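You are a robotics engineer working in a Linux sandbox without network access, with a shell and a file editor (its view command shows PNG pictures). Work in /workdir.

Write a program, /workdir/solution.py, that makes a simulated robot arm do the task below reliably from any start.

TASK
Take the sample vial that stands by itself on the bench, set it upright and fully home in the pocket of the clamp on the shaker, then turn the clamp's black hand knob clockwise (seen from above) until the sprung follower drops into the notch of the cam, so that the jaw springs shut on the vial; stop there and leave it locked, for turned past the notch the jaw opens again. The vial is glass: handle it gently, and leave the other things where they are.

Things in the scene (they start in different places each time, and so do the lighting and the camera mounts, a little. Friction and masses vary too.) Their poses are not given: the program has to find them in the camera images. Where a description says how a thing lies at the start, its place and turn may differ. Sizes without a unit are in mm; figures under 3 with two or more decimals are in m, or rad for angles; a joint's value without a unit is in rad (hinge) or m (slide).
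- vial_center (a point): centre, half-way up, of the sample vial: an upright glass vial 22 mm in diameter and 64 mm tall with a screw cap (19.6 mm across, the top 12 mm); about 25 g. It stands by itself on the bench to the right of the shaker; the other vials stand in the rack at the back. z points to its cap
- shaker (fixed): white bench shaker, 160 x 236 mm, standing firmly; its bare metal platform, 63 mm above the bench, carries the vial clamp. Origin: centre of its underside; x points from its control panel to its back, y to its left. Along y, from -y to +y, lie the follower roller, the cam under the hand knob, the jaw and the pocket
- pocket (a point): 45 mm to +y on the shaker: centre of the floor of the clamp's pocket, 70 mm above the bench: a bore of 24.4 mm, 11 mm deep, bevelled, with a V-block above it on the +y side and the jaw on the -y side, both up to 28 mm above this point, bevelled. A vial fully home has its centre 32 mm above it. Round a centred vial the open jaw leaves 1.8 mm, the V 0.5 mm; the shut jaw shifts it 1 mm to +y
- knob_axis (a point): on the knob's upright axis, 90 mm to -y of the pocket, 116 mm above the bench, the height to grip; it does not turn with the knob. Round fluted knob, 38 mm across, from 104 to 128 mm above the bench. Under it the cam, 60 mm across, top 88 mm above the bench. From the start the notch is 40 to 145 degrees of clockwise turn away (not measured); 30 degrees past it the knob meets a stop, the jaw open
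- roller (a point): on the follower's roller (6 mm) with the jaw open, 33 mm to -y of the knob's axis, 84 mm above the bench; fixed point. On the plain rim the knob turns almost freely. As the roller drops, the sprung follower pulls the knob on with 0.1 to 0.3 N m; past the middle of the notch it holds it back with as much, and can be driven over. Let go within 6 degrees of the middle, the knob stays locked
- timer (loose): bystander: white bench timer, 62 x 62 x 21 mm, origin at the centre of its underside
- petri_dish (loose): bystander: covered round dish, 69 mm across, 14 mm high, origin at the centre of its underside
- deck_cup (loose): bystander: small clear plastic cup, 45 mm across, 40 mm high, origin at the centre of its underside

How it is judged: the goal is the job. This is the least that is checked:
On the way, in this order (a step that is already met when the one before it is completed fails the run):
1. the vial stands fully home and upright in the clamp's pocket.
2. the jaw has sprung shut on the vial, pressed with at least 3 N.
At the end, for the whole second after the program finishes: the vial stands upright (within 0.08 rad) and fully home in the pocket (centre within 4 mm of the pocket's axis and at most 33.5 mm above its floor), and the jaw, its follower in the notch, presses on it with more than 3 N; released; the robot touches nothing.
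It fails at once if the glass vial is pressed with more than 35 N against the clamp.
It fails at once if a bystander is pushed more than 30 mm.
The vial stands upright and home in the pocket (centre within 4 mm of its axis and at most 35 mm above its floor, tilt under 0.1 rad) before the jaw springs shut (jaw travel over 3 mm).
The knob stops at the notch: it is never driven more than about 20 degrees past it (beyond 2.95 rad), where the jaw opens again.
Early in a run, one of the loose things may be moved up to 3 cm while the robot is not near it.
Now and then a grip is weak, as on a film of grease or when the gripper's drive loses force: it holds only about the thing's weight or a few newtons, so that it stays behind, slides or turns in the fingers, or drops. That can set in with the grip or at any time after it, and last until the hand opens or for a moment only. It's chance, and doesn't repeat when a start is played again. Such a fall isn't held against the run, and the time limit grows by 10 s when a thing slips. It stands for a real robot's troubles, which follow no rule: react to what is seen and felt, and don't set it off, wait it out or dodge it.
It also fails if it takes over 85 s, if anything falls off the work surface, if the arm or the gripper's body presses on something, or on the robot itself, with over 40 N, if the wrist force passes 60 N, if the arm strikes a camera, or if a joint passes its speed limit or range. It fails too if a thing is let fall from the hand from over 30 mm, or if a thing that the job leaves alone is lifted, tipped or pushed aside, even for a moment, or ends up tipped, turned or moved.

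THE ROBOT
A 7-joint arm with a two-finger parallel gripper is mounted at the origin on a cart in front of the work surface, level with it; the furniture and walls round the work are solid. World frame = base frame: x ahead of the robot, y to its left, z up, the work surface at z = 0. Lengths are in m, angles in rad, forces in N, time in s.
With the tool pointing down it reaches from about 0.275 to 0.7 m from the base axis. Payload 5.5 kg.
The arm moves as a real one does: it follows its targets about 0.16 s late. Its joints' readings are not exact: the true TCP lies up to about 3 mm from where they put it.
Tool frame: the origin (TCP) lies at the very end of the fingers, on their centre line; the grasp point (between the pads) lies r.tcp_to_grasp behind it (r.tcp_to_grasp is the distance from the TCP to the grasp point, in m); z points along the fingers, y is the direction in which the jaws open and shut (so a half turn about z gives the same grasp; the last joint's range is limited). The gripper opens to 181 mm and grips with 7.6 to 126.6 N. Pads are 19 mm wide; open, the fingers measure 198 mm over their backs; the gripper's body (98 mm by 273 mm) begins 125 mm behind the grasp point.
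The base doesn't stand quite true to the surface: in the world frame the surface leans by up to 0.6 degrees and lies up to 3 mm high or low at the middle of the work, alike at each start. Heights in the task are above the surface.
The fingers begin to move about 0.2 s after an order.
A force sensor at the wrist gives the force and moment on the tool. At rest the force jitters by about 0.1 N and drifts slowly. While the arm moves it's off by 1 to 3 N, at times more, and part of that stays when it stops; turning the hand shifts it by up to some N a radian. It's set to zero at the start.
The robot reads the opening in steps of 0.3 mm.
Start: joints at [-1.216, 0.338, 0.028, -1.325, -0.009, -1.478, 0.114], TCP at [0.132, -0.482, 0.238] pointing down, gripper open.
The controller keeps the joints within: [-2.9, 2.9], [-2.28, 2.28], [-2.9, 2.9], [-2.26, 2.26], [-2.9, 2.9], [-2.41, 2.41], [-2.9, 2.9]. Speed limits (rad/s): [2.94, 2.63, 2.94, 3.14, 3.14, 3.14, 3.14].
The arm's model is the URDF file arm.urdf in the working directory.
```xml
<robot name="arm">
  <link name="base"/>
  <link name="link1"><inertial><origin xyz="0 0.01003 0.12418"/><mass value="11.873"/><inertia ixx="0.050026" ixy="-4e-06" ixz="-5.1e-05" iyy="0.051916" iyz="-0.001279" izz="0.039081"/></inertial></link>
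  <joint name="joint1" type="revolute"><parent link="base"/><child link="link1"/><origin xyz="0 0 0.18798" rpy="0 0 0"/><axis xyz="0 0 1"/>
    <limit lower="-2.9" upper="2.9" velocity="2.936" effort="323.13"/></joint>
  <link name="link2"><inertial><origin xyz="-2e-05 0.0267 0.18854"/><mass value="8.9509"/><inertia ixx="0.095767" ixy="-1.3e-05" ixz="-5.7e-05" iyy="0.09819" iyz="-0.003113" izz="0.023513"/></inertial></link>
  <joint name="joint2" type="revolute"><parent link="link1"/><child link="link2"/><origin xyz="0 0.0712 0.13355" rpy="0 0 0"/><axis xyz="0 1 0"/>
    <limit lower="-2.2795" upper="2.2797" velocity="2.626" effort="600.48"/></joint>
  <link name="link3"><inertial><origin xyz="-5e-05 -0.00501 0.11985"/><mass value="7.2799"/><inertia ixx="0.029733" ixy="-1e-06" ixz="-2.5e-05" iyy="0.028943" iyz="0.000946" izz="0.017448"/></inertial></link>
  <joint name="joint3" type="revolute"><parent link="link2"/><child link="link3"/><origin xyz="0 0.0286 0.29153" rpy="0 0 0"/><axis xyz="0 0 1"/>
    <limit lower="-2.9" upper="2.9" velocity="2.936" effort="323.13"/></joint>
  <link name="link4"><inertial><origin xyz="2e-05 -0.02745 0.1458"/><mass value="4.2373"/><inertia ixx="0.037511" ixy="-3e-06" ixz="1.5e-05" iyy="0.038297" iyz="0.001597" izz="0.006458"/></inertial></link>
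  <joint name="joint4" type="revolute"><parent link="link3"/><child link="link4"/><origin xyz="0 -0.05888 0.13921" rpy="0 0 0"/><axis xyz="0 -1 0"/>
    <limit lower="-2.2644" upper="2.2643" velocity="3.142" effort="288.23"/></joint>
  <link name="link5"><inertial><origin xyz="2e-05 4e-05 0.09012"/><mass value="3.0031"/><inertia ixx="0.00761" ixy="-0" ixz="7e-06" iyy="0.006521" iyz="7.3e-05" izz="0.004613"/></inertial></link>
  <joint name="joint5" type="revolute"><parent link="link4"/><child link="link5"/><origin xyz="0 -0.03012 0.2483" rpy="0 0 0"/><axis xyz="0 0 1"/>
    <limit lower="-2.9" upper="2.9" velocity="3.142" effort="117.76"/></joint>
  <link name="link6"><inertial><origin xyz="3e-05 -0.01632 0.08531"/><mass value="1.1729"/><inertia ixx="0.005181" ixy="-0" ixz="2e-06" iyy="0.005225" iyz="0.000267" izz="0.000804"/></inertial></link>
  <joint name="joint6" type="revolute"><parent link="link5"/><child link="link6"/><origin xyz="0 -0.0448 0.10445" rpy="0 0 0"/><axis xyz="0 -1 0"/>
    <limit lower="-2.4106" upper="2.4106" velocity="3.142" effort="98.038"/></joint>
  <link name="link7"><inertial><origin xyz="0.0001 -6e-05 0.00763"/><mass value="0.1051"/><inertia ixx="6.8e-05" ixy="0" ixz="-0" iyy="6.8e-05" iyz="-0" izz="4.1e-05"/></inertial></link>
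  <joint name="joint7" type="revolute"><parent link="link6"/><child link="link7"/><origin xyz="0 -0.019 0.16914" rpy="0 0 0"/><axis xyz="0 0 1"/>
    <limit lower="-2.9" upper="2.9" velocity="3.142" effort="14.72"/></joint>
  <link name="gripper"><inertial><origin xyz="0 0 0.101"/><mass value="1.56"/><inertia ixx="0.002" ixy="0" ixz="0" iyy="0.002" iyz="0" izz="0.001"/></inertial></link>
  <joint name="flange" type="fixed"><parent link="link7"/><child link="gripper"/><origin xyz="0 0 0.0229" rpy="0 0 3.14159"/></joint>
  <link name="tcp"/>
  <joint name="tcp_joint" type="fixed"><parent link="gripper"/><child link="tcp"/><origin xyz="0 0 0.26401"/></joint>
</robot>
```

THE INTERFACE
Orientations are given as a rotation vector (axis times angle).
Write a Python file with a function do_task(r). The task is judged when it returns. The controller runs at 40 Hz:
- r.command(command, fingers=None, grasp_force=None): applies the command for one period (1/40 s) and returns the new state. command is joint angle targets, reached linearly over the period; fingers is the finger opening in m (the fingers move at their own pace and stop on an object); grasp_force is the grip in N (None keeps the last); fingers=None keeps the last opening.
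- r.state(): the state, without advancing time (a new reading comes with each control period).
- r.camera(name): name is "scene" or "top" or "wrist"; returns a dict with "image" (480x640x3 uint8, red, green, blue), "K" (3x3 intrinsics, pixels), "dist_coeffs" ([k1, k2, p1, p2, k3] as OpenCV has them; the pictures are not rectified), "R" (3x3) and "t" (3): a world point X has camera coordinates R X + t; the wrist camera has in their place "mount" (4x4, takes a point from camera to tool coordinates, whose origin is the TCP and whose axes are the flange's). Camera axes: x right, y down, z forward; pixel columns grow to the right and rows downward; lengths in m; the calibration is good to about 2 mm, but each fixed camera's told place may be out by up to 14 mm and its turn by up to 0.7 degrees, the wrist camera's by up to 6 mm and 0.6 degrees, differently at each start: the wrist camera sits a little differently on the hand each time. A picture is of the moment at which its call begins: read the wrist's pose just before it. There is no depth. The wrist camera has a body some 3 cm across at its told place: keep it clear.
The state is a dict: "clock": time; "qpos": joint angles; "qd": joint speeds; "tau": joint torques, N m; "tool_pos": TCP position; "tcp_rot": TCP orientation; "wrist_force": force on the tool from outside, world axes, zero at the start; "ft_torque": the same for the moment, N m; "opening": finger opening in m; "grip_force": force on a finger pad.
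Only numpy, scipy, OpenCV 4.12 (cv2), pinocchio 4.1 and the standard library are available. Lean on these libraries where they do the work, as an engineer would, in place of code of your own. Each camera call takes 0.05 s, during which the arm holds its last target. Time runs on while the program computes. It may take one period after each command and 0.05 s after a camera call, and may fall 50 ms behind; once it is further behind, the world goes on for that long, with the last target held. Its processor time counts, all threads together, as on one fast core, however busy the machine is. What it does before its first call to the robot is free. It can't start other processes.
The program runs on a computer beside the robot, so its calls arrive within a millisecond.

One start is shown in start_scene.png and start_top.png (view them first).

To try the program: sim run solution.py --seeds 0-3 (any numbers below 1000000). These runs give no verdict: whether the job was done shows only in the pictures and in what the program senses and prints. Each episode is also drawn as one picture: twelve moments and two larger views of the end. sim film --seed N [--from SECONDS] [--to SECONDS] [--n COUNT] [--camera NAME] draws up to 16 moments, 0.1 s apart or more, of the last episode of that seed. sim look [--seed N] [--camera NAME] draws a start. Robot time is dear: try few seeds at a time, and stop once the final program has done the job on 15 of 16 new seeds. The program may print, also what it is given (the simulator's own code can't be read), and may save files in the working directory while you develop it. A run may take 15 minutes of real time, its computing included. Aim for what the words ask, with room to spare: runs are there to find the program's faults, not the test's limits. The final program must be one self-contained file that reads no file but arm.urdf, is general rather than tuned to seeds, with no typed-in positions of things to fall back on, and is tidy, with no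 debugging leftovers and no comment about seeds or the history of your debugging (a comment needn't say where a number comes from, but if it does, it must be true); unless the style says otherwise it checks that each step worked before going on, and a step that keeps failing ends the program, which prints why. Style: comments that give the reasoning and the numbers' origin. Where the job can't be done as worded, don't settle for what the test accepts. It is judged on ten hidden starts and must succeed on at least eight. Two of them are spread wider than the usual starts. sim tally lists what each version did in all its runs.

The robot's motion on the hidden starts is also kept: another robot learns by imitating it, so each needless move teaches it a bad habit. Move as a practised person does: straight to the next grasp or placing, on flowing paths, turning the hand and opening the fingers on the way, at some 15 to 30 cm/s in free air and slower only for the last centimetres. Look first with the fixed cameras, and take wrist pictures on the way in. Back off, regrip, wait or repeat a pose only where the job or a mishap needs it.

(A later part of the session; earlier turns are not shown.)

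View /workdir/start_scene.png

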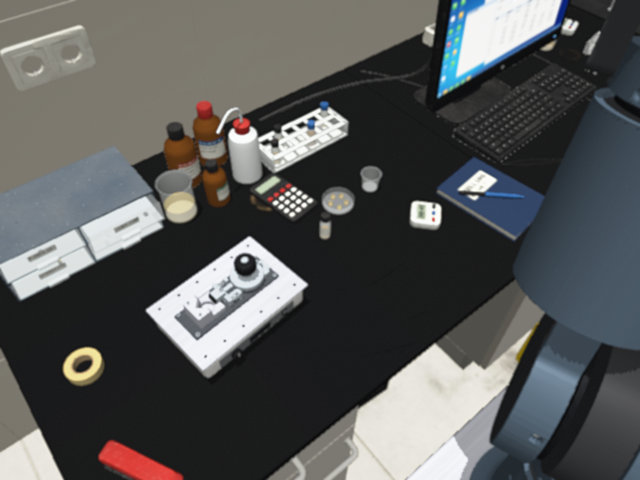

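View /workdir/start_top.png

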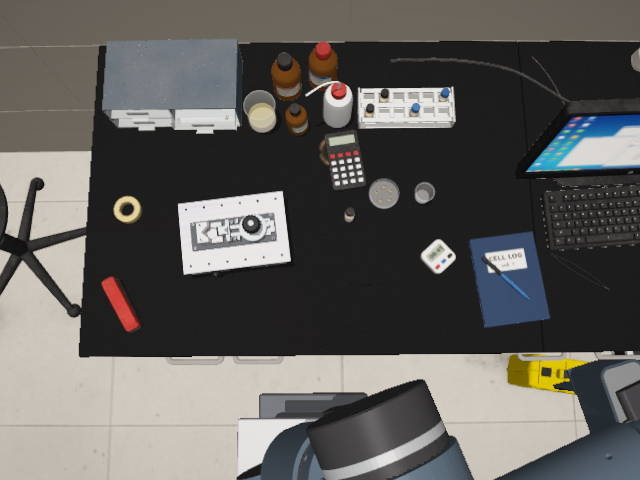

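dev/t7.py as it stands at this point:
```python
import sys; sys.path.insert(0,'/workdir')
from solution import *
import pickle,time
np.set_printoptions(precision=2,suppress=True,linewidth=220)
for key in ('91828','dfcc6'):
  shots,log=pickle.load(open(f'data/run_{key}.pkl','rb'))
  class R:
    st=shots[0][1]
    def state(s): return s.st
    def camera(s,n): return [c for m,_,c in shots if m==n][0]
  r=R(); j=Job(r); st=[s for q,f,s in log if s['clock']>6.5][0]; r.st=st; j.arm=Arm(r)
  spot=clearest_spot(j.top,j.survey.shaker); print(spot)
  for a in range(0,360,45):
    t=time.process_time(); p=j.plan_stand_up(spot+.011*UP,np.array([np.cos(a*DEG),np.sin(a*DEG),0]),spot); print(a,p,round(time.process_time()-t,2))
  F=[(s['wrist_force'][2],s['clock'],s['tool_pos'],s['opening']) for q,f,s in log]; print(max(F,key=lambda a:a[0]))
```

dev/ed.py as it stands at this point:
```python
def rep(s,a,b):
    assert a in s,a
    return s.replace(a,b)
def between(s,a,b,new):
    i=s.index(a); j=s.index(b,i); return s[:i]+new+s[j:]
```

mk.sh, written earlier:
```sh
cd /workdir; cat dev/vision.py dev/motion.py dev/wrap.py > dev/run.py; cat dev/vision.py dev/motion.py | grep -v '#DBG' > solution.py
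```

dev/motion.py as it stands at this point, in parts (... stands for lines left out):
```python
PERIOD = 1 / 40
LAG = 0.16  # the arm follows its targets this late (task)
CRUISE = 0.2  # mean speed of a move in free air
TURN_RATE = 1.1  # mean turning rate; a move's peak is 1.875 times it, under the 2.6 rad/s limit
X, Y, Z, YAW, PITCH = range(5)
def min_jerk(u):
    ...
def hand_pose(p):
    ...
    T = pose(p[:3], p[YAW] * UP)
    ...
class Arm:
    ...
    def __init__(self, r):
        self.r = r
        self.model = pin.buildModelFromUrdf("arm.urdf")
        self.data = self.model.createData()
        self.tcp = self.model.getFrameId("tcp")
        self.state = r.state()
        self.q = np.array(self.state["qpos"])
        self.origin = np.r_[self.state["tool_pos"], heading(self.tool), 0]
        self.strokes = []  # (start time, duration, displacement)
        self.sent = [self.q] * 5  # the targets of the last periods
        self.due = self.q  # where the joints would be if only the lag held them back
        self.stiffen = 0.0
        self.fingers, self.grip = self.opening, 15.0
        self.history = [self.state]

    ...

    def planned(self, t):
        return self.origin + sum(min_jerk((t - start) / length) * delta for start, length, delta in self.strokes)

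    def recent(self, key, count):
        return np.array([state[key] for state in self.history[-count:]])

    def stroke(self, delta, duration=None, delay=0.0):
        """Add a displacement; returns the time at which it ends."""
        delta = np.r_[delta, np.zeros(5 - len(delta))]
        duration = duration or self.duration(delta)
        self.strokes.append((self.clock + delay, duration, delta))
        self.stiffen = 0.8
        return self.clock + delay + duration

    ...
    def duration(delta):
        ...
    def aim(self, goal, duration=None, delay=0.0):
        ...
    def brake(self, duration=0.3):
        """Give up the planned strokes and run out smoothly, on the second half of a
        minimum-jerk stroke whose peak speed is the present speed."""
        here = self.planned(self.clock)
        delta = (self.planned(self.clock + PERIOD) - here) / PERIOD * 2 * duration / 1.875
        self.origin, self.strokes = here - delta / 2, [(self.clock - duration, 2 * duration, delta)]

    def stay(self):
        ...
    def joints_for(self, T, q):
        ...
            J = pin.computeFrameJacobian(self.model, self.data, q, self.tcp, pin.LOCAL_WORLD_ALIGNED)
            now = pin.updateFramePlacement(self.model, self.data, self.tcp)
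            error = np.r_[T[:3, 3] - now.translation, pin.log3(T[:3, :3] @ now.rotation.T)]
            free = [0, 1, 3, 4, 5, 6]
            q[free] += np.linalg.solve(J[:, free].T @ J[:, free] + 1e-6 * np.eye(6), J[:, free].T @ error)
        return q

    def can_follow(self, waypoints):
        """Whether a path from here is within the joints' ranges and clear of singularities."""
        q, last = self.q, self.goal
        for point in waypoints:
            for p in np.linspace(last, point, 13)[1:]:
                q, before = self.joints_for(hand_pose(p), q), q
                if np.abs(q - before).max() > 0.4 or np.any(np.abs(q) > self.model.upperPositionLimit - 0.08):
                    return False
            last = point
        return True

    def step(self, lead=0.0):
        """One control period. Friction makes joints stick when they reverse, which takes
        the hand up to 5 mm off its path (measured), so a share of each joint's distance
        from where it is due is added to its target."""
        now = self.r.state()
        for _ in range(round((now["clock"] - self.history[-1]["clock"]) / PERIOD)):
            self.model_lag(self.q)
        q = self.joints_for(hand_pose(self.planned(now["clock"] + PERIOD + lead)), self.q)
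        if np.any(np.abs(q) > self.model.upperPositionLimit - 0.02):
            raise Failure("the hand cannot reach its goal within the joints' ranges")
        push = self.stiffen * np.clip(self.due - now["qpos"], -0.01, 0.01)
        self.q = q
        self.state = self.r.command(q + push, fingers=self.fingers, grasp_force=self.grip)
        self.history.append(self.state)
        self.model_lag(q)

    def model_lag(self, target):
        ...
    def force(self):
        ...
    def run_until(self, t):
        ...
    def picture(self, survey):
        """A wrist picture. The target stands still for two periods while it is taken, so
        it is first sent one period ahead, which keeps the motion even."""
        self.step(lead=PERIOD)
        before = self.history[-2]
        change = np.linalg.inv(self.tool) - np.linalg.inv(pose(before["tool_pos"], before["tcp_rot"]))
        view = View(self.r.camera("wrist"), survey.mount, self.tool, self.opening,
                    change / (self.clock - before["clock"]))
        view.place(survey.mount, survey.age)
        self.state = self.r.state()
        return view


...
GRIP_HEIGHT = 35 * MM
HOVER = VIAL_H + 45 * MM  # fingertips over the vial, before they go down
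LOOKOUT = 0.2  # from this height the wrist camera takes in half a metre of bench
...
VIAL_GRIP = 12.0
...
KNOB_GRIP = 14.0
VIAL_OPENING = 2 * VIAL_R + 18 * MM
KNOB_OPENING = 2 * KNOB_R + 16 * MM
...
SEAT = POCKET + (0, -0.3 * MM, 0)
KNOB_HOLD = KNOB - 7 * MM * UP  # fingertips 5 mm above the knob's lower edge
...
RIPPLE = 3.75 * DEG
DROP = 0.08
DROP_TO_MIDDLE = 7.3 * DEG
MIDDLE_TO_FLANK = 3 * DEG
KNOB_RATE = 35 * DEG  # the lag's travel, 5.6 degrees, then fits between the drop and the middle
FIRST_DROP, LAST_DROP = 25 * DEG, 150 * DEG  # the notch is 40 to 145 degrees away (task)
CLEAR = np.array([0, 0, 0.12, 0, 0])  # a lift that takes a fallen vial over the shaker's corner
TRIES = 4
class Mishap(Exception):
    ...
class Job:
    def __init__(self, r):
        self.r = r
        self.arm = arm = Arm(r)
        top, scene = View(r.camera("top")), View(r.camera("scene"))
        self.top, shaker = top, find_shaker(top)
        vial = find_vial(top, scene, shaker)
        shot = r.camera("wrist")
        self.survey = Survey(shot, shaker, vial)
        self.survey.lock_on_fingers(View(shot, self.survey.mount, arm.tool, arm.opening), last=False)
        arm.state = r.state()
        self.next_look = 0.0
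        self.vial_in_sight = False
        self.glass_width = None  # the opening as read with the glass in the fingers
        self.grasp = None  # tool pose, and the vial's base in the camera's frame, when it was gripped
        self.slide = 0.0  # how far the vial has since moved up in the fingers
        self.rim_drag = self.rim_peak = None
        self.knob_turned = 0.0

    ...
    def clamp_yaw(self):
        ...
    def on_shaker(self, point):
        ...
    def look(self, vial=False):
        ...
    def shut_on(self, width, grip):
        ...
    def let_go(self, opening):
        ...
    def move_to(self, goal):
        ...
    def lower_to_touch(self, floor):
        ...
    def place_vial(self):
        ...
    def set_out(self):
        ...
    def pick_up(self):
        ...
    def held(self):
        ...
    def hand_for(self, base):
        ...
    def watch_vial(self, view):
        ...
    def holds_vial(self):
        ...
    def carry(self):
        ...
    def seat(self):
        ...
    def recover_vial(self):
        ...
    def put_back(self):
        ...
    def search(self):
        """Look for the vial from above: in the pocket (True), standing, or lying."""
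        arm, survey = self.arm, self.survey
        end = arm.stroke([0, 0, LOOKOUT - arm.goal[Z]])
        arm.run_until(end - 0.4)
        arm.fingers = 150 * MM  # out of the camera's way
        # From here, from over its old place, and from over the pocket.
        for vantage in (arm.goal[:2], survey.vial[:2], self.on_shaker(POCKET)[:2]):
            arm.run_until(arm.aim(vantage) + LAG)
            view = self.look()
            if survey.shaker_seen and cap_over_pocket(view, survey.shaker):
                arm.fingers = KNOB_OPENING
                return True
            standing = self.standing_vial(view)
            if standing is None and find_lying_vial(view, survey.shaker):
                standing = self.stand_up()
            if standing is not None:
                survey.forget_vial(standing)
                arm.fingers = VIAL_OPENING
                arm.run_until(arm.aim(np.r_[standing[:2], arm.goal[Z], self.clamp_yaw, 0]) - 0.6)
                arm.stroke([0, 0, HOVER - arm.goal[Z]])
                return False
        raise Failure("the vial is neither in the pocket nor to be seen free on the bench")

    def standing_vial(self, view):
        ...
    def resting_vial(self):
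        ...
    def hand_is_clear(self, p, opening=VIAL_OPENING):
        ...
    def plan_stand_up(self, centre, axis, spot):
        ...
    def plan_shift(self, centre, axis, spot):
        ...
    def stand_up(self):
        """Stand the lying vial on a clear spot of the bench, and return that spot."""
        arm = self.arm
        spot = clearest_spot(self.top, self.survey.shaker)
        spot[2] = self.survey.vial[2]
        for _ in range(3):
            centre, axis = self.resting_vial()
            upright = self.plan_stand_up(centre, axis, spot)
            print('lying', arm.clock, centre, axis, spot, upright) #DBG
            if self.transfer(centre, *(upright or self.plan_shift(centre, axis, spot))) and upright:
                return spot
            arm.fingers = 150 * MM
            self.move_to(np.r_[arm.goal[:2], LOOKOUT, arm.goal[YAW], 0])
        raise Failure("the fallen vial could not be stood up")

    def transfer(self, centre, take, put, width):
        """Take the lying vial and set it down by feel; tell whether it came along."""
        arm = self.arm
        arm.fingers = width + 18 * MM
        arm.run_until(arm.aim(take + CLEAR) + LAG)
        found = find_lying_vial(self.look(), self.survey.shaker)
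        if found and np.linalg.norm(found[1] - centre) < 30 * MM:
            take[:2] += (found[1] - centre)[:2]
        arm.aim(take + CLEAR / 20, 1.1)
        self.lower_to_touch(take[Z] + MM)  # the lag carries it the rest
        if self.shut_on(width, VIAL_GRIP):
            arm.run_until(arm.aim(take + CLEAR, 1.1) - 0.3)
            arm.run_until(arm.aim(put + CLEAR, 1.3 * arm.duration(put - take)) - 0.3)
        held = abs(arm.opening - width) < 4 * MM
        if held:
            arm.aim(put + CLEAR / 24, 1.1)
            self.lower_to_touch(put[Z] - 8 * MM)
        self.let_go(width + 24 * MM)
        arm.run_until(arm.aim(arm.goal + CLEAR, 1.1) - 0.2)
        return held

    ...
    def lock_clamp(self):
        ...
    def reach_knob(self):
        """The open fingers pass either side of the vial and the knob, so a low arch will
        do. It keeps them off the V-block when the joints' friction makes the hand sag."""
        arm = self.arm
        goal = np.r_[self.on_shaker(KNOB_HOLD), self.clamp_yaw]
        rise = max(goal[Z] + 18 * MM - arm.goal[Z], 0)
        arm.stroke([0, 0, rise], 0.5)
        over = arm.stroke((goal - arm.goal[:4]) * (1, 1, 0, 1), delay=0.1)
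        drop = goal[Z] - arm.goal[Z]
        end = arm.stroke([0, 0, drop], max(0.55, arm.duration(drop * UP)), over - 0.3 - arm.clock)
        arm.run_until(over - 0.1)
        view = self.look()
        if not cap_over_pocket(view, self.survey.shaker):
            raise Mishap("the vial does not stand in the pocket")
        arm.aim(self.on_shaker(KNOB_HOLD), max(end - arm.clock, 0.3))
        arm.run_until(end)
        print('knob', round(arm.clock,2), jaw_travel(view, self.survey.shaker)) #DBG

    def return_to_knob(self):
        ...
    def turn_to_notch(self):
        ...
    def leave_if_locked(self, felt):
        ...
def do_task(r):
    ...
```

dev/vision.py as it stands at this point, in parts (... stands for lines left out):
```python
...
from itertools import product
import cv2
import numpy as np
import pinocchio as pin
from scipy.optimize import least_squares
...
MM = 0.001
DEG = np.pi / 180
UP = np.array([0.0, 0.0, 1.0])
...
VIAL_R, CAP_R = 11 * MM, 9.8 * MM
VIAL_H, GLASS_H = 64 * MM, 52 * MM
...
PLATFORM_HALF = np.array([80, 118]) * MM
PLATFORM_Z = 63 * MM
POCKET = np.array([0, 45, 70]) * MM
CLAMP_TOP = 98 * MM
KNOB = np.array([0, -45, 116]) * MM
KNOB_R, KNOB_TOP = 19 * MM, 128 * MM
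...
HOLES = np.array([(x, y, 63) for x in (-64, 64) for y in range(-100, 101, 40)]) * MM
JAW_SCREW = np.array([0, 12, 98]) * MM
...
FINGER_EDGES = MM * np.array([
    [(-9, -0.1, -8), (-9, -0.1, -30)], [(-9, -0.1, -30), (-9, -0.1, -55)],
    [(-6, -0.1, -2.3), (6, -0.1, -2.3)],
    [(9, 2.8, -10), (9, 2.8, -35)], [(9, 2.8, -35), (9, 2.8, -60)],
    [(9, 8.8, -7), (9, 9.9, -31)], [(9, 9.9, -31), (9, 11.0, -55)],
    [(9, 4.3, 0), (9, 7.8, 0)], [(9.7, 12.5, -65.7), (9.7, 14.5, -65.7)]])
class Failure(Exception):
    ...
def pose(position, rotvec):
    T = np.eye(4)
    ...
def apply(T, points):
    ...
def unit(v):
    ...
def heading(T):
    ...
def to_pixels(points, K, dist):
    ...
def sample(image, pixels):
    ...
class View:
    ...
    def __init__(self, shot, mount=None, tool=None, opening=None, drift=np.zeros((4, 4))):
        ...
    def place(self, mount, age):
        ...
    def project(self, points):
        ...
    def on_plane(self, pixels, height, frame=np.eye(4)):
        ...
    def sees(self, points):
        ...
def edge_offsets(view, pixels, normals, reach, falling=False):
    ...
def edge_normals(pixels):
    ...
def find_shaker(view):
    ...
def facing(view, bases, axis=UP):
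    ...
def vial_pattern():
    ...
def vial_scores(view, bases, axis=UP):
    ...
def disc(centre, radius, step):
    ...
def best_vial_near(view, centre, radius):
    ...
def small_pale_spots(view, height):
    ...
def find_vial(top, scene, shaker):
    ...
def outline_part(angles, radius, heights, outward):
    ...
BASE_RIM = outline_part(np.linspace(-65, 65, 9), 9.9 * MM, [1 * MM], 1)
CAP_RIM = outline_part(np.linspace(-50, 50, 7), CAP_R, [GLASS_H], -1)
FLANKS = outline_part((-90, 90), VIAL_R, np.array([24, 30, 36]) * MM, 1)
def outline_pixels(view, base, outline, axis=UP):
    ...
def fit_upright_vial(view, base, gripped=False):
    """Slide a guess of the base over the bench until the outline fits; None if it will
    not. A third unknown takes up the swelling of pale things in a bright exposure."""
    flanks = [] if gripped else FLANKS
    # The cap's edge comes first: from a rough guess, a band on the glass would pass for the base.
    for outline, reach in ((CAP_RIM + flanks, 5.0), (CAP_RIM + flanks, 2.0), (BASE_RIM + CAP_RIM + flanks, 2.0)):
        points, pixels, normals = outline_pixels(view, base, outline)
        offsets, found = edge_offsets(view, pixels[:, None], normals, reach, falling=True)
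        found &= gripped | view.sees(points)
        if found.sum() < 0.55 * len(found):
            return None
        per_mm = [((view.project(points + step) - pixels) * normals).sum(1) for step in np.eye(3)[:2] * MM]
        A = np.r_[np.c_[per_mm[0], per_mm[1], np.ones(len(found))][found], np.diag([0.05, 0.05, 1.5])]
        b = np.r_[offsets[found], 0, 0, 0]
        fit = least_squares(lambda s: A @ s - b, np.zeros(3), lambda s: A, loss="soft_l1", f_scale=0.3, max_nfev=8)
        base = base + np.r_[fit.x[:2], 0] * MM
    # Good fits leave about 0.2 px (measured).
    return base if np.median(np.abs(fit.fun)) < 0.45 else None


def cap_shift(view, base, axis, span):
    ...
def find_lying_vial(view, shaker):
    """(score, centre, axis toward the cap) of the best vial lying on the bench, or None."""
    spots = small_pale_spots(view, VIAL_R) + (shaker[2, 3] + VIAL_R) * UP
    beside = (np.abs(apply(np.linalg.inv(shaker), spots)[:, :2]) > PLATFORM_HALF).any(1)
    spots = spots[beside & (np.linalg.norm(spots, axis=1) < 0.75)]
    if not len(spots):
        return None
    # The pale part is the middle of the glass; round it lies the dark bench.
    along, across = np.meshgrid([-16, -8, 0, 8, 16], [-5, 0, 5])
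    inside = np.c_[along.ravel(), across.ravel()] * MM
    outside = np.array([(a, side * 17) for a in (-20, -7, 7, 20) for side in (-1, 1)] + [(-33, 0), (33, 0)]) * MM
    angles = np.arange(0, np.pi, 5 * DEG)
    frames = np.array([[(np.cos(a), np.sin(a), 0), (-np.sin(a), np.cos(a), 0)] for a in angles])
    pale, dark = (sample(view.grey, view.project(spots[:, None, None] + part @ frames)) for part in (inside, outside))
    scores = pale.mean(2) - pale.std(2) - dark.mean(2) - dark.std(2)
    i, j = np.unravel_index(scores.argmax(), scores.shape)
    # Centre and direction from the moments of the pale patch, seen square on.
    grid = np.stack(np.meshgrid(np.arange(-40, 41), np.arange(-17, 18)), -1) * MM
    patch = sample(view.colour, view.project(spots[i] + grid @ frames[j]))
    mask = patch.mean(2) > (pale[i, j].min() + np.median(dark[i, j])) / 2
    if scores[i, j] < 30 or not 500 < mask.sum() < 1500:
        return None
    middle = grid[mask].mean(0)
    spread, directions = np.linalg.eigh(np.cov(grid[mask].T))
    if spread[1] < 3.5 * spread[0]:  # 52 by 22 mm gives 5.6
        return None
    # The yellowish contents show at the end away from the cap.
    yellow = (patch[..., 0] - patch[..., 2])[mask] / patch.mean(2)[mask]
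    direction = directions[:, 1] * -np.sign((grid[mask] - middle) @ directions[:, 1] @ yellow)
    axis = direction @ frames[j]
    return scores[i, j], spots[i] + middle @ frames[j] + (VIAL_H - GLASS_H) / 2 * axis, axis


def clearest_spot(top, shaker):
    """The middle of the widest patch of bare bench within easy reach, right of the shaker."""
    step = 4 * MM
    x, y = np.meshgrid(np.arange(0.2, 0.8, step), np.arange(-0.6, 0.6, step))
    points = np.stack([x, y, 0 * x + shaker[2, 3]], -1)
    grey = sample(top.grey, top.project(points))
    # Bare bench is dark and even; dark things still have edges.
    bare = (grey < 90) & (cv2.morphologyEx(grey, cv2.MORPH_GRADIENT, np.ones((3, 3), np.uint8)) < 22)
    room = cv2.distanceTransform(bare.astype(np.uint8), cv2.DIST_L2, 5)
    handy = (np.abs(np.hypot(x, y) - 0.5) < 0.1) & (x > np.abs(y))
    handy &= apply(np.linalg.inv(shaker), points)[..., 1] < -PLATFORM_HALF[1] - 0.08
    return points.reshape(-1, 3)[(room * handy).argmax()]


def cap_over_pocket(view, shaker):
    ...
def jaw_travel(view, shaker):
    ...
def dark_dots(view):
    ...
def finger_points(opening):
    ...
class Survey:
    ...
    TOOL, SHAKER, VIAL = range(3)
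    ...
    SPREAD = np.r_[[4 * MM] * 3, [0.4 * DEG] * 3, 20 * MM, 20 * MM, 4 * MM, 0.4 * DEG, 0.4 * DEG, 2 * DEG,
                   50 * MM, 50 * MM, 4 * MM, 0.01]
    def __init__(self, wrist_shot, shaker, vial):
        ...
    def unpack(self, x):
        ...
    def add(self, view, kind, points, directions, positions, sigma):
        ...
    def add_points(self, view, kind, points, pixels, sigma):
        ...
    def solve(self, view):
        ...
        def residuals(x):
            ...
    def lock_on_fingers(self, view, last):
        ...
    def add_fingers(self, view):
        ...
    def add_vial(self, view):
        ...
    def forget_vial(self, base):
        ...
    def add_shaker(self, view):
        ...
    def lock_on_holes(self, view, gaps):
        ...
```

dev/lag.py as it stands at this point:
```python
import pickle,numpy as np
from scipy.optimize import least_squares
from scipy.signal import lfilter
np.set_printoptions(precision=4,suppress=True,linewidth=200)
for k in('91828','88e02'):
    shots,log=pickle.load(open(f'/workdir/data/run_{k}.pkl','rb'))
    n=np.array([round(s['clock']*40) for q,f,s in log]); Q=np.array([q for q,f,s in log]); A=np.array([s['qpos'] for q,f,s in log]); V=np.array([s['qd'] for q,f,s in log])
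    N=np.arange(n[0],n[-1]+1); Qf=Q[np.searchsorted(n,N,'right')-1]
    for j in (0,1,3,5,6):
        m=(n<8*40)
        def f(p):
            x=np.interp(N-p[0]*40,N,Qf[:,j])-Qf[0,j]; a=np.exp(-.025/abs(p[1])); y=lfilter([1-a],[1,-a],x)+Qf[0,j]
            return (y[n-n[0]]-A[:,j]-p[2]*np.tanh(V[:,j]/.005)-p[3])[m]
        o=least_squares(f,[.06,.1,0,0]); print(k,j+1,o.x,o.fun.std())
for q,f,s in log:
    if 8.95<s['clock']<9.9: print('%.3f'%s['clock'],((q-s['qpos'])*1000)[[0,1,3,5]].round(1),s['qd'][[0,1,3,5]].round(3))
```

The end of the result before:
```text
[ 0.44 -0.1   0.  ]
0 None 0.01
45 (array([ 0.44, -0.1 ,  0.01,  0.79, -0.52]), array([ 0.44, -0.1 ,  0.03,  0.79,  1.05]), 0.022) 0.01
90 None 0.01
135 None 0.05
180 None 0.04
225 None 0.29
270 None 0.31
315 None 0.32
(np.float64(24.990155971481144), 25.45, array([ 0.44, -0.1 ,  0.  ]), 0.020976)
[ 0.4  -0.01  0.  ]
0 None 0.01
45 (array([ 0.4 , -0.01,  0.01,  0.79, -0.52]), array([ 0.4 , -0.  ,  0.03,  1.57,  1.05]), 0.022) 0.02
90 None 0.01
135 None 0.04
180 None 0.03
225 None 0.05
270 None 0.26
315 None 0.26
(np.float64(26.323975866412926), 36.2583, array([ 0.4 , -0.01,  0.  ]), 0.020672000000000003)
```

```bash
cd /workdir; cat >> dev/t7.py <<'E'
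arm=j.arm; axis=np.array([0,-1.,0]); centre=spot+.011*UP; print(arm.goal,arm.q)
def trace(wp):
    q,last=arm.q,arm.goal
    for n,point in enumerate(wp):
        for p in np.linspace(last,point,13)[1:]:
            q,b=arm.joints_for(hand_pose(p),q),q
            if np.abs(q-b).max()>.4 or np.any(np.abs(q)>arm.model.upperPositionLimit-.08): return n,q,np.abs(q-b).max()
        last=point
    return 'ok',q
for lean,yaw in ((30,90),(-30,-90)):
    take=np.r_[centre,yaw*DEG,lean*DEG]; base=apply(np.linalg.inv(hand_pose(take)),centre-.032*axis); print(j.hand_is_clear(take),trace([take+CLEAR,take]))
    for sw in range(-180,181,45):
        put=np.r_[0,0,0,take[3]+sw*DEG,take[4]-np.sign(lean)*np.pi/2]; put[:3]=spot-apply(hand_pose(put),base)
        print('  ',sw,put,j.hand_is_clear(put),trace([take+CLEAR,put+CLEAR,put]))
E
python dev/t7.py | tail -21
```

```text
[ 0.51 -0.1   0.2   1.48  0.  ] [-0.11  0.41  0.03 -1.33 -0.01 -1.4  -1.56]
True ('ok', array([-0.46,  0.58,  0.03, -1.79,  0.52, -1.08, -2.33]))
   -180 [ 0.4  -0.01  0.03 -1.57 -1.05] True (1, array([-0.2 ,  0.1 ,  0.03, -1.93,  0.28, -1.03, -1.35]), np.float64(0.4805321652812544))
   -135 [ 0.4  -0.01  0.03 -0.79 -1.05] True (1, array([-0.04,  0.12,  0.03, -1.9 ,  0.12, -1.05, -1.05]), np.float64(0.44209589109390013))
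   -90 [ 0.4  -0.01  0.03  0.   -1.05] False (1, array([ 0.12,  1.23,  0.03, -0.45, -0.03, -2.38, -0.  ]), np.float64(0.3301483108446399))
   -45 [ 0.4  -0.01  0.03  0.79 -1.05] False ('ok', array([ 0.44,  1.32,  0.03, -0.8 , -0.34, -2.03, -0.31]))
   0 [ 0.4  -0.01  0.03  1.57 -1.05] False ('ok', array([ 0.82,  0.98,  0.03, -1.68, -0.64, -1.43, -0.3 ]))
   45 [ 0.4  -0.01  0.03  2.36 -1.05] True (1, array([ 0.68,  0.12,  0.03, -2.19, -0.61, -1.04, -1.01]), np.float64(0.19340471237320833))
   90 [ 0.4  -0.01  0.03  3.14 -1.05] True (1, array([ 0.49, -0.06,  0.03, -2.28, -0.49, -0.83, -1.65]), np.float64(0.19215519268182507))
   135 [ 0.4  -0.01  0.03  3.93 -1.05] True (1, array([ 0.3 , -0.19,  0.03, -2.35, -0.31, -0.66, -2.4 ]), np.float64(0.18543179085339867))
   180 [ 0.4  -0.01  0.03  4.71 -1.05] True (1, array([ 0.13, -0.08,  0.03, -2.16, -0.05, -0.8 , -2.95]), np.float64(0.2841516086192657))
True ('ok', array([-0.46,  0.58,  0.03, -1.79,  0.52, -1.08,  0.81]))
   -180 [ 0.4  -0.01  0.03 -4.71  1.05] True (1, array([-0.2 ,  0.1 ,  0.03, -1.93,  0.28, -1.03,  1.79]), np.float64(0.48053216528125264))
   -135 [ 0.4  -0.01  0.03 -3.93  1.05] True (1, array([-0.04,  0.12,  0.03, -1.9 ,  0.12, -1.05,  2.09]), np.float64(0.4420958910938997))
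   -90 [ 0.4  -0.01  0.03 -3.14  1.05] False (1, array([ 0.25,  0.67,  0.03, -1.26, -0.14, -1.72,  2.91]), np.float64(0.1962996523356091))
   -45 [ 0.4  -0.01  0.03 -2.36  1.05] False (2, array([ 0.44,  1.27,  0.03, -0.82, -0.35, -2.06,  2.82]), np.float64(0.014821810819424464))
   0 [ 0.4  -0.01  0.03 -1.57  1.05] False (2, array([ 0.82,  0.95,  0.03, -1.69, -0.63, -1.46,  2.83]), np.float64(0.018869761289970532))
   45 [ 0.4  -0.01  0.03 -0.79  1.05] True (1, array([ 0.68,  0.12,  0.03, -2.19, -0.61, -1.04,  2.13]), np.float64(0.1934047123732081))
   90 [ 0.4  -0.01  0.03  0.    1.05] True (1, array([ 0.49, -0.06,  0.03, -2.28, -0.49, -0.83,  1.49]), np.float64(0.19215519268182502))
   135 [ 0.4  -0.01  0.03  0.79  1.05] True (1, array([ 0.3 , -0.19,  0.03, -2.35, -0.31, -0.66,  0.74]), np.float64(0.18543179085339867))
   180 [ 0.4  -0.01  0.03  1.57  1.05] True (1, array([-0.04, -0.17,  0.03, -2.25,  0.17, -0.69, -0.38]), np.float64(0.5723282729240786))
```

```bash
cd /workdir; sed -i 's/np.linspace(last, point, 13)/np.linspace(last, point, 25)/' dev/motion.py; sed -i 's/handy = (np.abs(np.hypot(x, y) - 0.5) < 0.1) \& (x > np.abs(y))/handy = (np.abs(np.hypot(x, y) - 0.54) < 0.07) \& (x > np.abs(y))  # leaves the elbow room to lean/; s/-PLATFORM_HALF\[1\] - 0.08/-PLATFORM_HALF[1] - 0.1/' dev/vision.py; sh dev/mk.sh; python dev/t7.py | head -20 | cut -c1-120;  sim run dev/inject_drop.py --seeds 0,4,13 | grep -v printed
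```

```text
[ 0.46 -0.1   0.  ]
0 None 0.01
45 (array([ 0.46, -0.1 ,  0.01,  0.79, -0.52]), array([ 0.46, -0.1 ,  0.03,  0.79,  1.05]), 0.022) 0.02
90 None 0.01
135 None 0.11
180 None 0.12
225 (array([ 0.46, -0.1 ,  0.01,  0.79,  0.52]), array([ 0.46, -0.1 ,  0.03, -1.57, -1.05]), 0.022) 0.03
270 (array([ 0.46, -0.1 ,  0.01,  1.57,  0.52]), array([ 0.46, -0.1 ,  0.03, -1.57, -1.05]), 0.022) 0.05
315 (array([ 0.46, -0.1 ,  0.01, -0.79, -0.52]), array([ 0.46, -0.1 ,  0.03,  0.79,  1.05]), 0.022) 0.25
(np.float64(24.990155971481144), 25.45, array([ 0.44, -0.1 ,  0.  ]), 0.020976)
[ 0.56 -0.02  0.  ]
0 None 0.06
45 None 0.01
90 None 0.01
135 None 0.01
180 None 0.12
225 (array([ 0.56, -0.02,  0.01,  0.79,  0.52]), array([ 0.56, -0.01,  0.03, -1.57, -1.05]), 0.022) 0.03
270 (array([ 0.56, -0.02,  0.01,  1.57,  0.79]), array([ 0.56, -0.01,  0.03, -1.57, -0.79]), 0.022) 0.09
315 (array([ 0.56, -0.02,  0.01, -0.79, -0.52]), array([ 0.57, -0.01,  0.03,  0.79,  1.05]), 0.022) 0.12
(np.float64(26.323975866412926), 36.2583, array([ 0.4 , -0.01,  0.  ]), 0.020672000000000003)
seed 0: ran (39.39 s, 0.22 s of it while the program computed)
  peaks (forces smoothed over 0.04 s; joint_speed as a share of its limit): {'wrist_N': 35.25, 'joint_speed': 0.7}
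    91828
    held 3.42 [ 0.42 -0.34 35.53] [-0.05 -0.4  35.53] False 4
    Mishap at 4.7 s: the grip on the vial is weak.
    lying 6.9167 [ 0.57 -0.05  0.01] [0.3  0.95 0.  ] [ 0.46 -0.1  -0.  ] None
    lying 16.5417 [ 0.46 -0.1   0.01] [0.31 0.95 0.  ] [ 0.46 -0.1  -0.  ] (array([ 0.46, -0.1 ,  0.01,  1.26, -0.52]), array([ 0.46, -0.1 ,  0.03,  1.26,  1.05]), 0.022)
    held 29.27 [ 0.68 -0.31 35.67] [ 0.21 -0.41 35.67] False 4
    seat 32.94 [-0.05  0.66 -0.65] [-0.73 -0.4   4.76] -0.6419611493770766
    cap ratio 0.31767038
    knob 34.29 0.0005999999999999996
    knob err [-0.26 -0.83 -0.42]
    rim 0.16058874258420466 0.2226022582521678 0.04818254522173806
    drop 36.54 54.318208213496526
    turn 36.84 61.06019149339809 [-0.01  0.03  0.02  0.04  0.03  0.02  0.03  0.05]
    jaw 3.799999999999999
    jaw end 3.9999999999999982
    The vial is in the pocket and the clamp is locked.
seed 4: ran (34.78 s, 0.23 s of it while the program computed)
  peaks (forces smoothed over 0.04 s; joint_speed as a share of its limit): {'wrist_N': 21.82, 'joint_speed': 0.91}
    dfcc6
    held 3.75 [-0.13 -0.38 35.53] [-0.04 -0.35 35.53] False 5
    Mishap at 4.8 s: the grip on the vial is weak.
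    lying 10.325 [0.42 0.01 0.01] [-0.51  0.86  0.  ] [ 0.56 -0.02 -0.  ] None
    lying 22.0167 [ 0.56 -0.02  0.01] [-0.85 -0.52  0.  ] [ 0.56 -0.02 -0.  ] (array([ 0.56, -0.02,  0.01,  0.55,  0.52]), array([ 0.56, -0.01,  0.03, -1.81, -1.05]), 0.022)
    Stopped: the hand cannot reach its goal within the joints' ranges.
seed 13: ran (44.35 s, 0.33 s of it while the program computed)
  peaks (forces smoothed over 0.04 s; joint_speed as a share of its limit): {'wrist_N': 25.08, 'joint_speed': 0.78}
    8c1f1
    held 3.5 [ 0.2  -0.48 35.74] [-0.   -0.74 35.74] False 4
    Mishap at 4.7 s: the grip on the vial is weak.
    lying 7.225 [ 0.48 -0.05  0.01] [-0.55  0.84  0.  ] [ 0.47 -0.04 -0.  ] None
    lying 19.0167 [ 0.47 -0.04  0.01] [-0.84 -0.54  0.  ] [ 0.47 -0.04 -0.  ] (array([ 0.47, -0.04,  0.01,  0.58,  0.52]), array([ 0.47, -0.04,  0.03, -1.78, -1.05]), 0.022)
    held 33.52 [ 0.13 -0.23 35.66] [ 0.15 -0.47 35.66] False 4
    seat 37.29 [-0.05  0.42 -1.4 ] [-0.87  0.65  3.4 ] -1.3833488206690392
    cap ratio 0.43766546
    knob 38.64 0.0003999999999999995
    knob err [ 0.01 -0.12 -0.4 ]
    rim 0.1182213337848568 0.20587125463638065 0.06960375845778642
    drop 41.49 75.3467639567405
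    turn 41.79 82.24414776013137 [-0.08 -0.11 -0.1  -0.06 -0.03 -0.03 -0.02 -0.02]
    jaw 3.799999999999999
    jaw end 3.9999999999999982
    The vial is in the pocket and the clamp is locked.
seed 0 drawn, picture: /workdir/pics/film_53_0.png
seed 4 drawn, picture: /workdir/pics/film_53_4.png
seed 13 drawn, picture: /workdir/pics/film_53_13.png
3 run
```

```bash
cd /workdir; cat > dev/e4.py <<'E'
from ed import *
s=open('dev/motion.py').read()
s=between(s,"    def can_follow","    def step(",'''    def joint_path(self, waypoints):
        """Joint angles at 24 steps along each leg of a path from the present goal."""
        path, last = [self.q], self.goal
        for point in waypoints:
            for p in np.linspace(last, point, 25)[1:]:
                path.append(self.joints_for(hand_pose(p), path[-1]))
            last = point
        return np.array(path)

    def can_follow(self, waypoints):
        """Whether a path is within the joints' ranges and clear of singularities."""
        path = self.joint_path(waypoints)
        return np.all(np.abs(path) < self.model.upperPositionLimit - 0.08) and np.abs(np.diff(path, axis=0)).max() < 0.3

    def swing(self, goal):
        """aim() for large turns of a leaning hand, slowed to keep the joints under 1.8 rad/s."""
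        steepest = 24 * np.abs(np.diff(self.joint_path([goal])[1:], axis=0)).max()
        return self.aim(goal, max(self.duration(goal - self.goal), 1.875 * steepest / 1.8))

''')
s=rep(s,"arm.run_until(arm.aim(take + CLEAR) + LAG)","arm.run_until(arm.swing(take + CLEAR) + LAG)")
s=rep(s,"arm.aim(put + CLEAR, 1.3 * arm.duration(put - take))","arm.swing(put + CLEAR)")
s=between(s,"            if self.transfer(centre","        raise Failure(\"the fallen vial could not be stood","""            moved = self.transfer(centre, *(upright or self.plan_shift(centre, axis, spot)))
            arm.fingers = VIAL_OPENING if moved and upright else 150 * MM
            # Straighten the hand before turning it: leaning, it cannot point every way.
            arm.run_until(arm.swing(np.r_[arm.goal[:2], LOOKOUT, arm.goal[YAW], 0]) - 0.2)
            if moved and upright:
                return spot
""")
s=rep(s,"np.r_[standing[:2], arm.goal[Z], self.clamp_yaw, 0]","np.r_[standing[:2], arm.goal[Z], self.clamp_yaw]")
open('dev/motion.py','w').write(s)
E
python dev/e4.py; sh dev/mk.sh; python - <<'E'
import pickle,numpy as np
np.set_printoptions(precision=1,suppress=True,linewidth=220)
for k in('91828','8c1f1'):
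    shots,log=pickle.load(open(f'data/run_{k}.pkl','rb')); last=-9
    for q,f,s in log:
        if np.linalg.norm(s['wrist_force'])>9 and s['clock']>last+.6: last=s['clock']; print(k,round(last,2),s['tool_pos']*1e3,s['wrist_force'],round(s['opening']*1e3,1),round(s['grip_force']))
E
grep -v shift data/run_91828.txt | tail -32 | cut -c1-130;  sim run dev/inject_drop.py --seeds 4,9 | grep -v printed
```

```text
91828 3.55 [ 526.3 -230.2   34.5] [-0.4 -1.6 11.2] 20.7 12
91828 14.24 [460.1 -99.9   3.1] [-2.8  1.5 21.7] 21.0 12
91828 29.37 [ 462.7 -100.3   33.9] [-0.9 -1.4 12.8] 20.7 12
91828 32.89 [590.5 165.8 102.3] [-2.6 -1.2 11.3] 20.7 12
91828 34.72 [560.7  80.2 105.4] [-3.4  0.1  9.9] 38.3 14
91828 35.34 [560.5  80.3 105.2] [-10.7   3.6  25.9] 38.3 14
91828 35.97 [560.1  80.7 105.1] [-16.9   8.4  30.2] 38.3 14
91828 36.59 [560.1  81.3 105. ] [-12.3  12.7  24.4] 38.3 14
8c1f1 3.55 [ 497.3 -216.3   35. ] [ 0.8  0.2 10.7] 20.7 12
8c1f1 16.29 [472.  -39.8   3.5] [-0.6  1.2 13.7] 21.0 12
8c1f1 28.29 [472.5 -37.   26.1] [ 2.3 -1.  11.4] 21.0 12
8c1f1 33.59 [475.  -40.4  32.4] [ 1.   0.6 10.1] 20.7 12
8c1f1 39.52 [554.3 137.2 105.2] [-3.3  0.3  9.1] 38.3 14
8c1f1 40.14 [554.2 137.4 105.2] [-5.4  1.2 11.6] 38.3 14
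8c1f1 40.77 [554.1 137.5 105.2] [-7.2  1.2 13.3] 38.3 14
8c1f1 41.39 [554.  137.7 105.1] [-8.6  5.4 13.9] 38.3 14
lying 6.9167 [ 0.57 -0.05  0.01] [0.3  0.95 0.  ] [ 0.46 -0.1  -0.  ] None
look 8.24 4 2 [ 2.19 -2.15  1.46] [0.12 0.22 0.26] [575.72 123.33  -2.42] [ 526.11 -230.23   -1.59]
look 16.17 4 3 [ 1.86 -2.44  1.44] [0.21 0.29 0.24] [575.72 123.05  -2.16] [ 526.22 -230.44   -2.4 ]
look 16.54 4 4 [ 1.77 -2.52  1.44] [0.23 0.31 0.24] [575.73 122.88  -2.15] [ 526.16 -230.65   -2.5 ]
lying 16.5417 [ 0.46 -0.1   0.01] [0.31 0.95 0.  ] [ 0.46 -0.1  -0.  ] (array([ 0.46, -0.1 ,  0.01,  1.26, -0.52]), array([ 0.46, 
look 17.44 4 4 [ 1.78 -2.53  1.44] [0.22 0.31 0.24] [575.76 123.1   -2.13] [ 526.23 -230.53   -2.64]
look 26.77 0 4 [ 1.78 -2.5   1.49] [0.22 0.31 0.24] [575.76 123.06  -2.16] [459.47 -99.2   -2.24]
look 27.09 0 5 [ 1.81 -2.44  1.55] [0.22 0.29 0.24] [575.66 123.09  -2.5 ] [459.29 -98.88  -2.61]
look 27.42 1 6 [ 1.81 -2.42  1.58] [0.22 0.29 0.25] [575.58 123.4   -2.49] [ 463.11 -100.55   -2.61]
look 27.74 2 7 [ 1.81 -2.4   1.64] [0.22 0.29 0.25] [575.55 123.44  -2.41] [ 462.45 -100.29   -2.61]
look 28.07 3 8 [ 1.69 -2.08  1.63] [0.25 0.21 0.26] [575.53 123.14  -2.53] [462.4  -99.94  -1.66]
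look 28.39 4 9 [ 1.8  -2.17  1.66] [0.22 0.23 0.26] [575.56 123.05  -2.67] [462.45 -99.99  -1.61]
held 29.27 [ 0.68 -0.31 35.67] [ 0.21 -0.41 35.67] False 4
look 29.74 4 10 [ 1.85 -2.12  1.66] [0.21 0.22 0.26] [575.55 123.07  -2.78] [ 462.4  -100.03   -1.72]
look 30.04 4 11 [ 1.66 -2.03  1.64] [0.26 0.2  0.26] [575.5  123.12  -2.6 ] [462.39 -99.88  -1.6 ]
look 30.34 4 12 [ 1.58 -2.08  1.63] [0.28 0.21 0.25] [575.57 123.18  -2.59] [462.41 -99.89  -1.84]
look 30.64 4 13 [ 1.9  -2.29  1.67] [0.2  0.26 0.26] [575.68 123.08  -2.87] [ 462.45 -100.18   -2.08]
look 30.94 4 14 [ 2.05 -2.35  1.68] [0.16 0.28 0.26] [575.69 122.97  -3.06] [ 462.45 -100.3    -2.14]
look 31.24 4 15 [ 2.1  -2.43  1.69] [0.14 0.3  0.26] [575.76 123.15  -3.4 ] [ 462.45 -100.41   -2.43]
seat 32.94 [-0.05  0.66 -0.65] [-0.73 -0.4   4.76] -0.6419611493770766
look 34.02 4 16 [ 2.08 -2.38  1.63] [0.15 0.29 0.26] [575.78 123.47  -3.2 ] [ 462.41 -100.47   -2.8 ]
cap ratio 0.31767038
knob 34.29 0.0005999999999999996
knob err [-0.26 -0.83 -0.42]
rim 0.16058874258420466 0.2226022582521678 0.04818254522173806
drop 36.54 54.318208213496526
turn 36.84 61.06019149339809 [-0.01  0.03  0.02  0.04  0.03  0.02  0.03  0.05]
look 37.04 4 17 [ 1.53 -2.62  1.43] [0.31 0.35 0.26] [576.07 123.93  -2.8 ] [ 462.71 -100.12   -2.71]
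jaw 3.799999999999999
look 37.99 4 18 [ 2.08 -2.77  1.51] [0.16 0.39 0.27] [576.17 123.56  -2.77] [ 462.69 -100.5    -2.64]
jaw end 3.9999999999999982
The vial is in the pocket and the clamp is locked.
seed 4: stopped at 11.37 s: joint 7 passed its speed limit (11.37 s, 0.97 s of it while the program computed)
  peaks (forces smoothed over 0.04 s; joint_speed as a share of its limit): {'wrist_N': 6.76, 'joint_speed': 1.19}
    dfcc6
    held 3.75 [-0.13 -0.38 35.53] [-0.04 -0.35 35.53] False 5
    Mishap at 4.8 s: the grip on the vial is weak.
    lying 10.325 [0.42 0.01 0.01] [-0.51  0.86  0.  ] [ 0.56 -0.02 -0.  ] None
seed 9: ran (12.02 s, 0.8 s of it while the program computed)
  peaks (forces smoothed over 0.04 s; joint_speed as a share of its limit): {'wrist_N': 6.46, 'joint_speed': 0.34}
    573fd
    held 4.33 [ 0.33 -0.07 35.32] [ 0.01 -0.25 35.32] False 4
    Mishap at 5.5 s: the grip on the vial is weak.
    cap ratio 0.8407099
    lying 9.975 [0.63 0.4  0.01] [0.99 0.11 0.  ] [ 0.48 -0.12 -0.  ] None
    Stopped: the fallen vial lies where the hand cannot take it.
seed 4 drawn, picture: /workdir/pics/film_55_4.png
seed 9 drawn, picture: /workdir/pics/film_55_9.png
2 run
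```

```bash
cd /workdir; cat > dev/e5.py <<'E'
from ed import *
s=open('dev/motion.py').read()
s=rep(s,'''        delta = np.r_[delta, np.zeros(5 - len(delta))]
''','''        self.refresh()
        delta = np.r_[delta, np.zeros(5 - len(delta))]
''')
s=rep(s,'''    def stroke(''','''    def refresh(self):
        """Catch up with time that has passed outside step(). After more than a picture's
        worth the path is put off by the rest, or the target would jump."""
        before, self.state = self.clock, self.r.state()
        for _ in range(round((self.clock - before) / PERIOD)):
            self.model_lag(self.q)
        late = self.clock - before - 2 * PERIOD
        if late > 0:
            self.strokes = [(start + late, length, delta) for start, length, delta in self.strokes]

    def stroke(''')
s=between(s,"        now = self.r.state()\n","        q = self.joints_for(hand_pose(self.planned","        self.refresh()\n")
s=rep(s,'now["clock"] + PERIOD','self.clock + PERIOD').replace('now["qpos"]','self.state["qpos"]')
s=rep(s,'''survey.age)
        self.state = self.r.state()
''','''survey.age)
        self.refresh()
''')
s=rep(s,"        arm.state = r.state()\n","        arm.refresh()\n")
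s=rep(s,'''        arm.run_until(end)
        print('knob\'''','''        # An off-centre grip loads the wrist as the hand turns, so let the last 0.5 mm come in.
        while arm.clock < end or (arm.clock < end + 0.5 and np.linalg.norm((arm.position - arm.goal[:3])[:2]) > 0.5 * MM):
            arm.step()
        print('knob\'''')
open('dev/motion.py','w').write(s)
s=open('dev/vision.py').read()
s=between(s,"    if spread[1] < 3.5","        return None","    width, length = np.sqrt(12 * spread)\n    if abs(width - 2 * VIAL_R) > 4 * MM or abs(length - GLASS_H) > 7 * MM:\n")
s=rep(s,"or not 500 < mask.sum() < 1500","or mask.sum() < 500")
open('dev/vision.py','w').write(s)
E
python dev/e5.py; sh dev/mk.sh; cp pics/film_55_9.png pics/c.png; sim run dev/inject_drop.py --seeds 4,14 | grep -v printed
```

View /workdir/pics/c.png

```text
seed 4: ran (53.58 s, 1.06 s of it while the program computed)
  peaks (forces smoothed over 0.04 s; joint_speed as a share of its limit): {'wrist_N': 20.03, 'joint_speed': 0.65}
    dfcc6
    held 3.75 [-0.13 -0.38 35.53] [-0.04 -0.35 35.53] False 5
    Mishap at 4.8 s: the grip on the vial is weak.
    lying 10.325 [0.42 0.01 0.01] [-0.51  0.86  0.  ] [ 0.56 -0.02 -0.  ] None
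    lying 24.1333 [ 0.56 -0.02  0.01] [-0.25 -0.97  0.  ] [ 0.56 -0.02 -0.  ] (array([ 0.56, -0.02,  0.01,  1.32,  0.52]), array([ 0.56, -0.01,  0.03, -1.82, -1.05]), 0.022)
    held 43.21 [-0.06 -0.19 35.69] [ 0.12 -0.4  35.69] False 4
    seat 46.68 [ 0.01  0.19 -0.12] [-0.79 -0.13  4.76] -0.11493168082002403
    cap ratio 0.394056
    knob 48.23 0.0003999999999999995
    knob err [-0.02 -0.18 -0.4 ]
    rim 0.12640334478876952 0.20501500379859838 0.07097327442133822
    drop 50.71 62.2189396038424
    turn 51.01 69.03472036960304 [-0.07  0.01  0.02  0.01  0.02  0.01  0.02  0.03]
    jaw 3.599999999999999
    jaw end 3.799999999999999
    The vial is in the pocket and the clamp is locked.
seed 14: ran (11.4 s, 0.5 s of it while the program computed)
  peaks (forces smoothed over 0.04 s; joint_speed as a share of its limit): {'wrist_N': 24.82, 'joint_speed': 0.49}
    9bc05
    held 3.85 [ 0.59 -0.21 35.36] [ 0.03 -0.19 35.36] False 4
    Mishap at 3.9 s: the grip on the vial is weak.
    held 6.45 [-0.27 -0.13 35.17] [-0.1  -0.02 35.17] False 6
    Mishap at 7.5 s: the grip on the vial is weak.
    lying 9.6 [ 0.63 -0.08  0.01] [0.81 0.58 0.  ] [ 0.46 -0.11  0.  ] None
    Stopped: the fallen vial lies where the hand cannot take it.
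seed 4 drawn, picture: /workdir/pics/film_57_4.png
seed 14 drawn, picture: /workdir/pics/film_57_14.png
2 run
```

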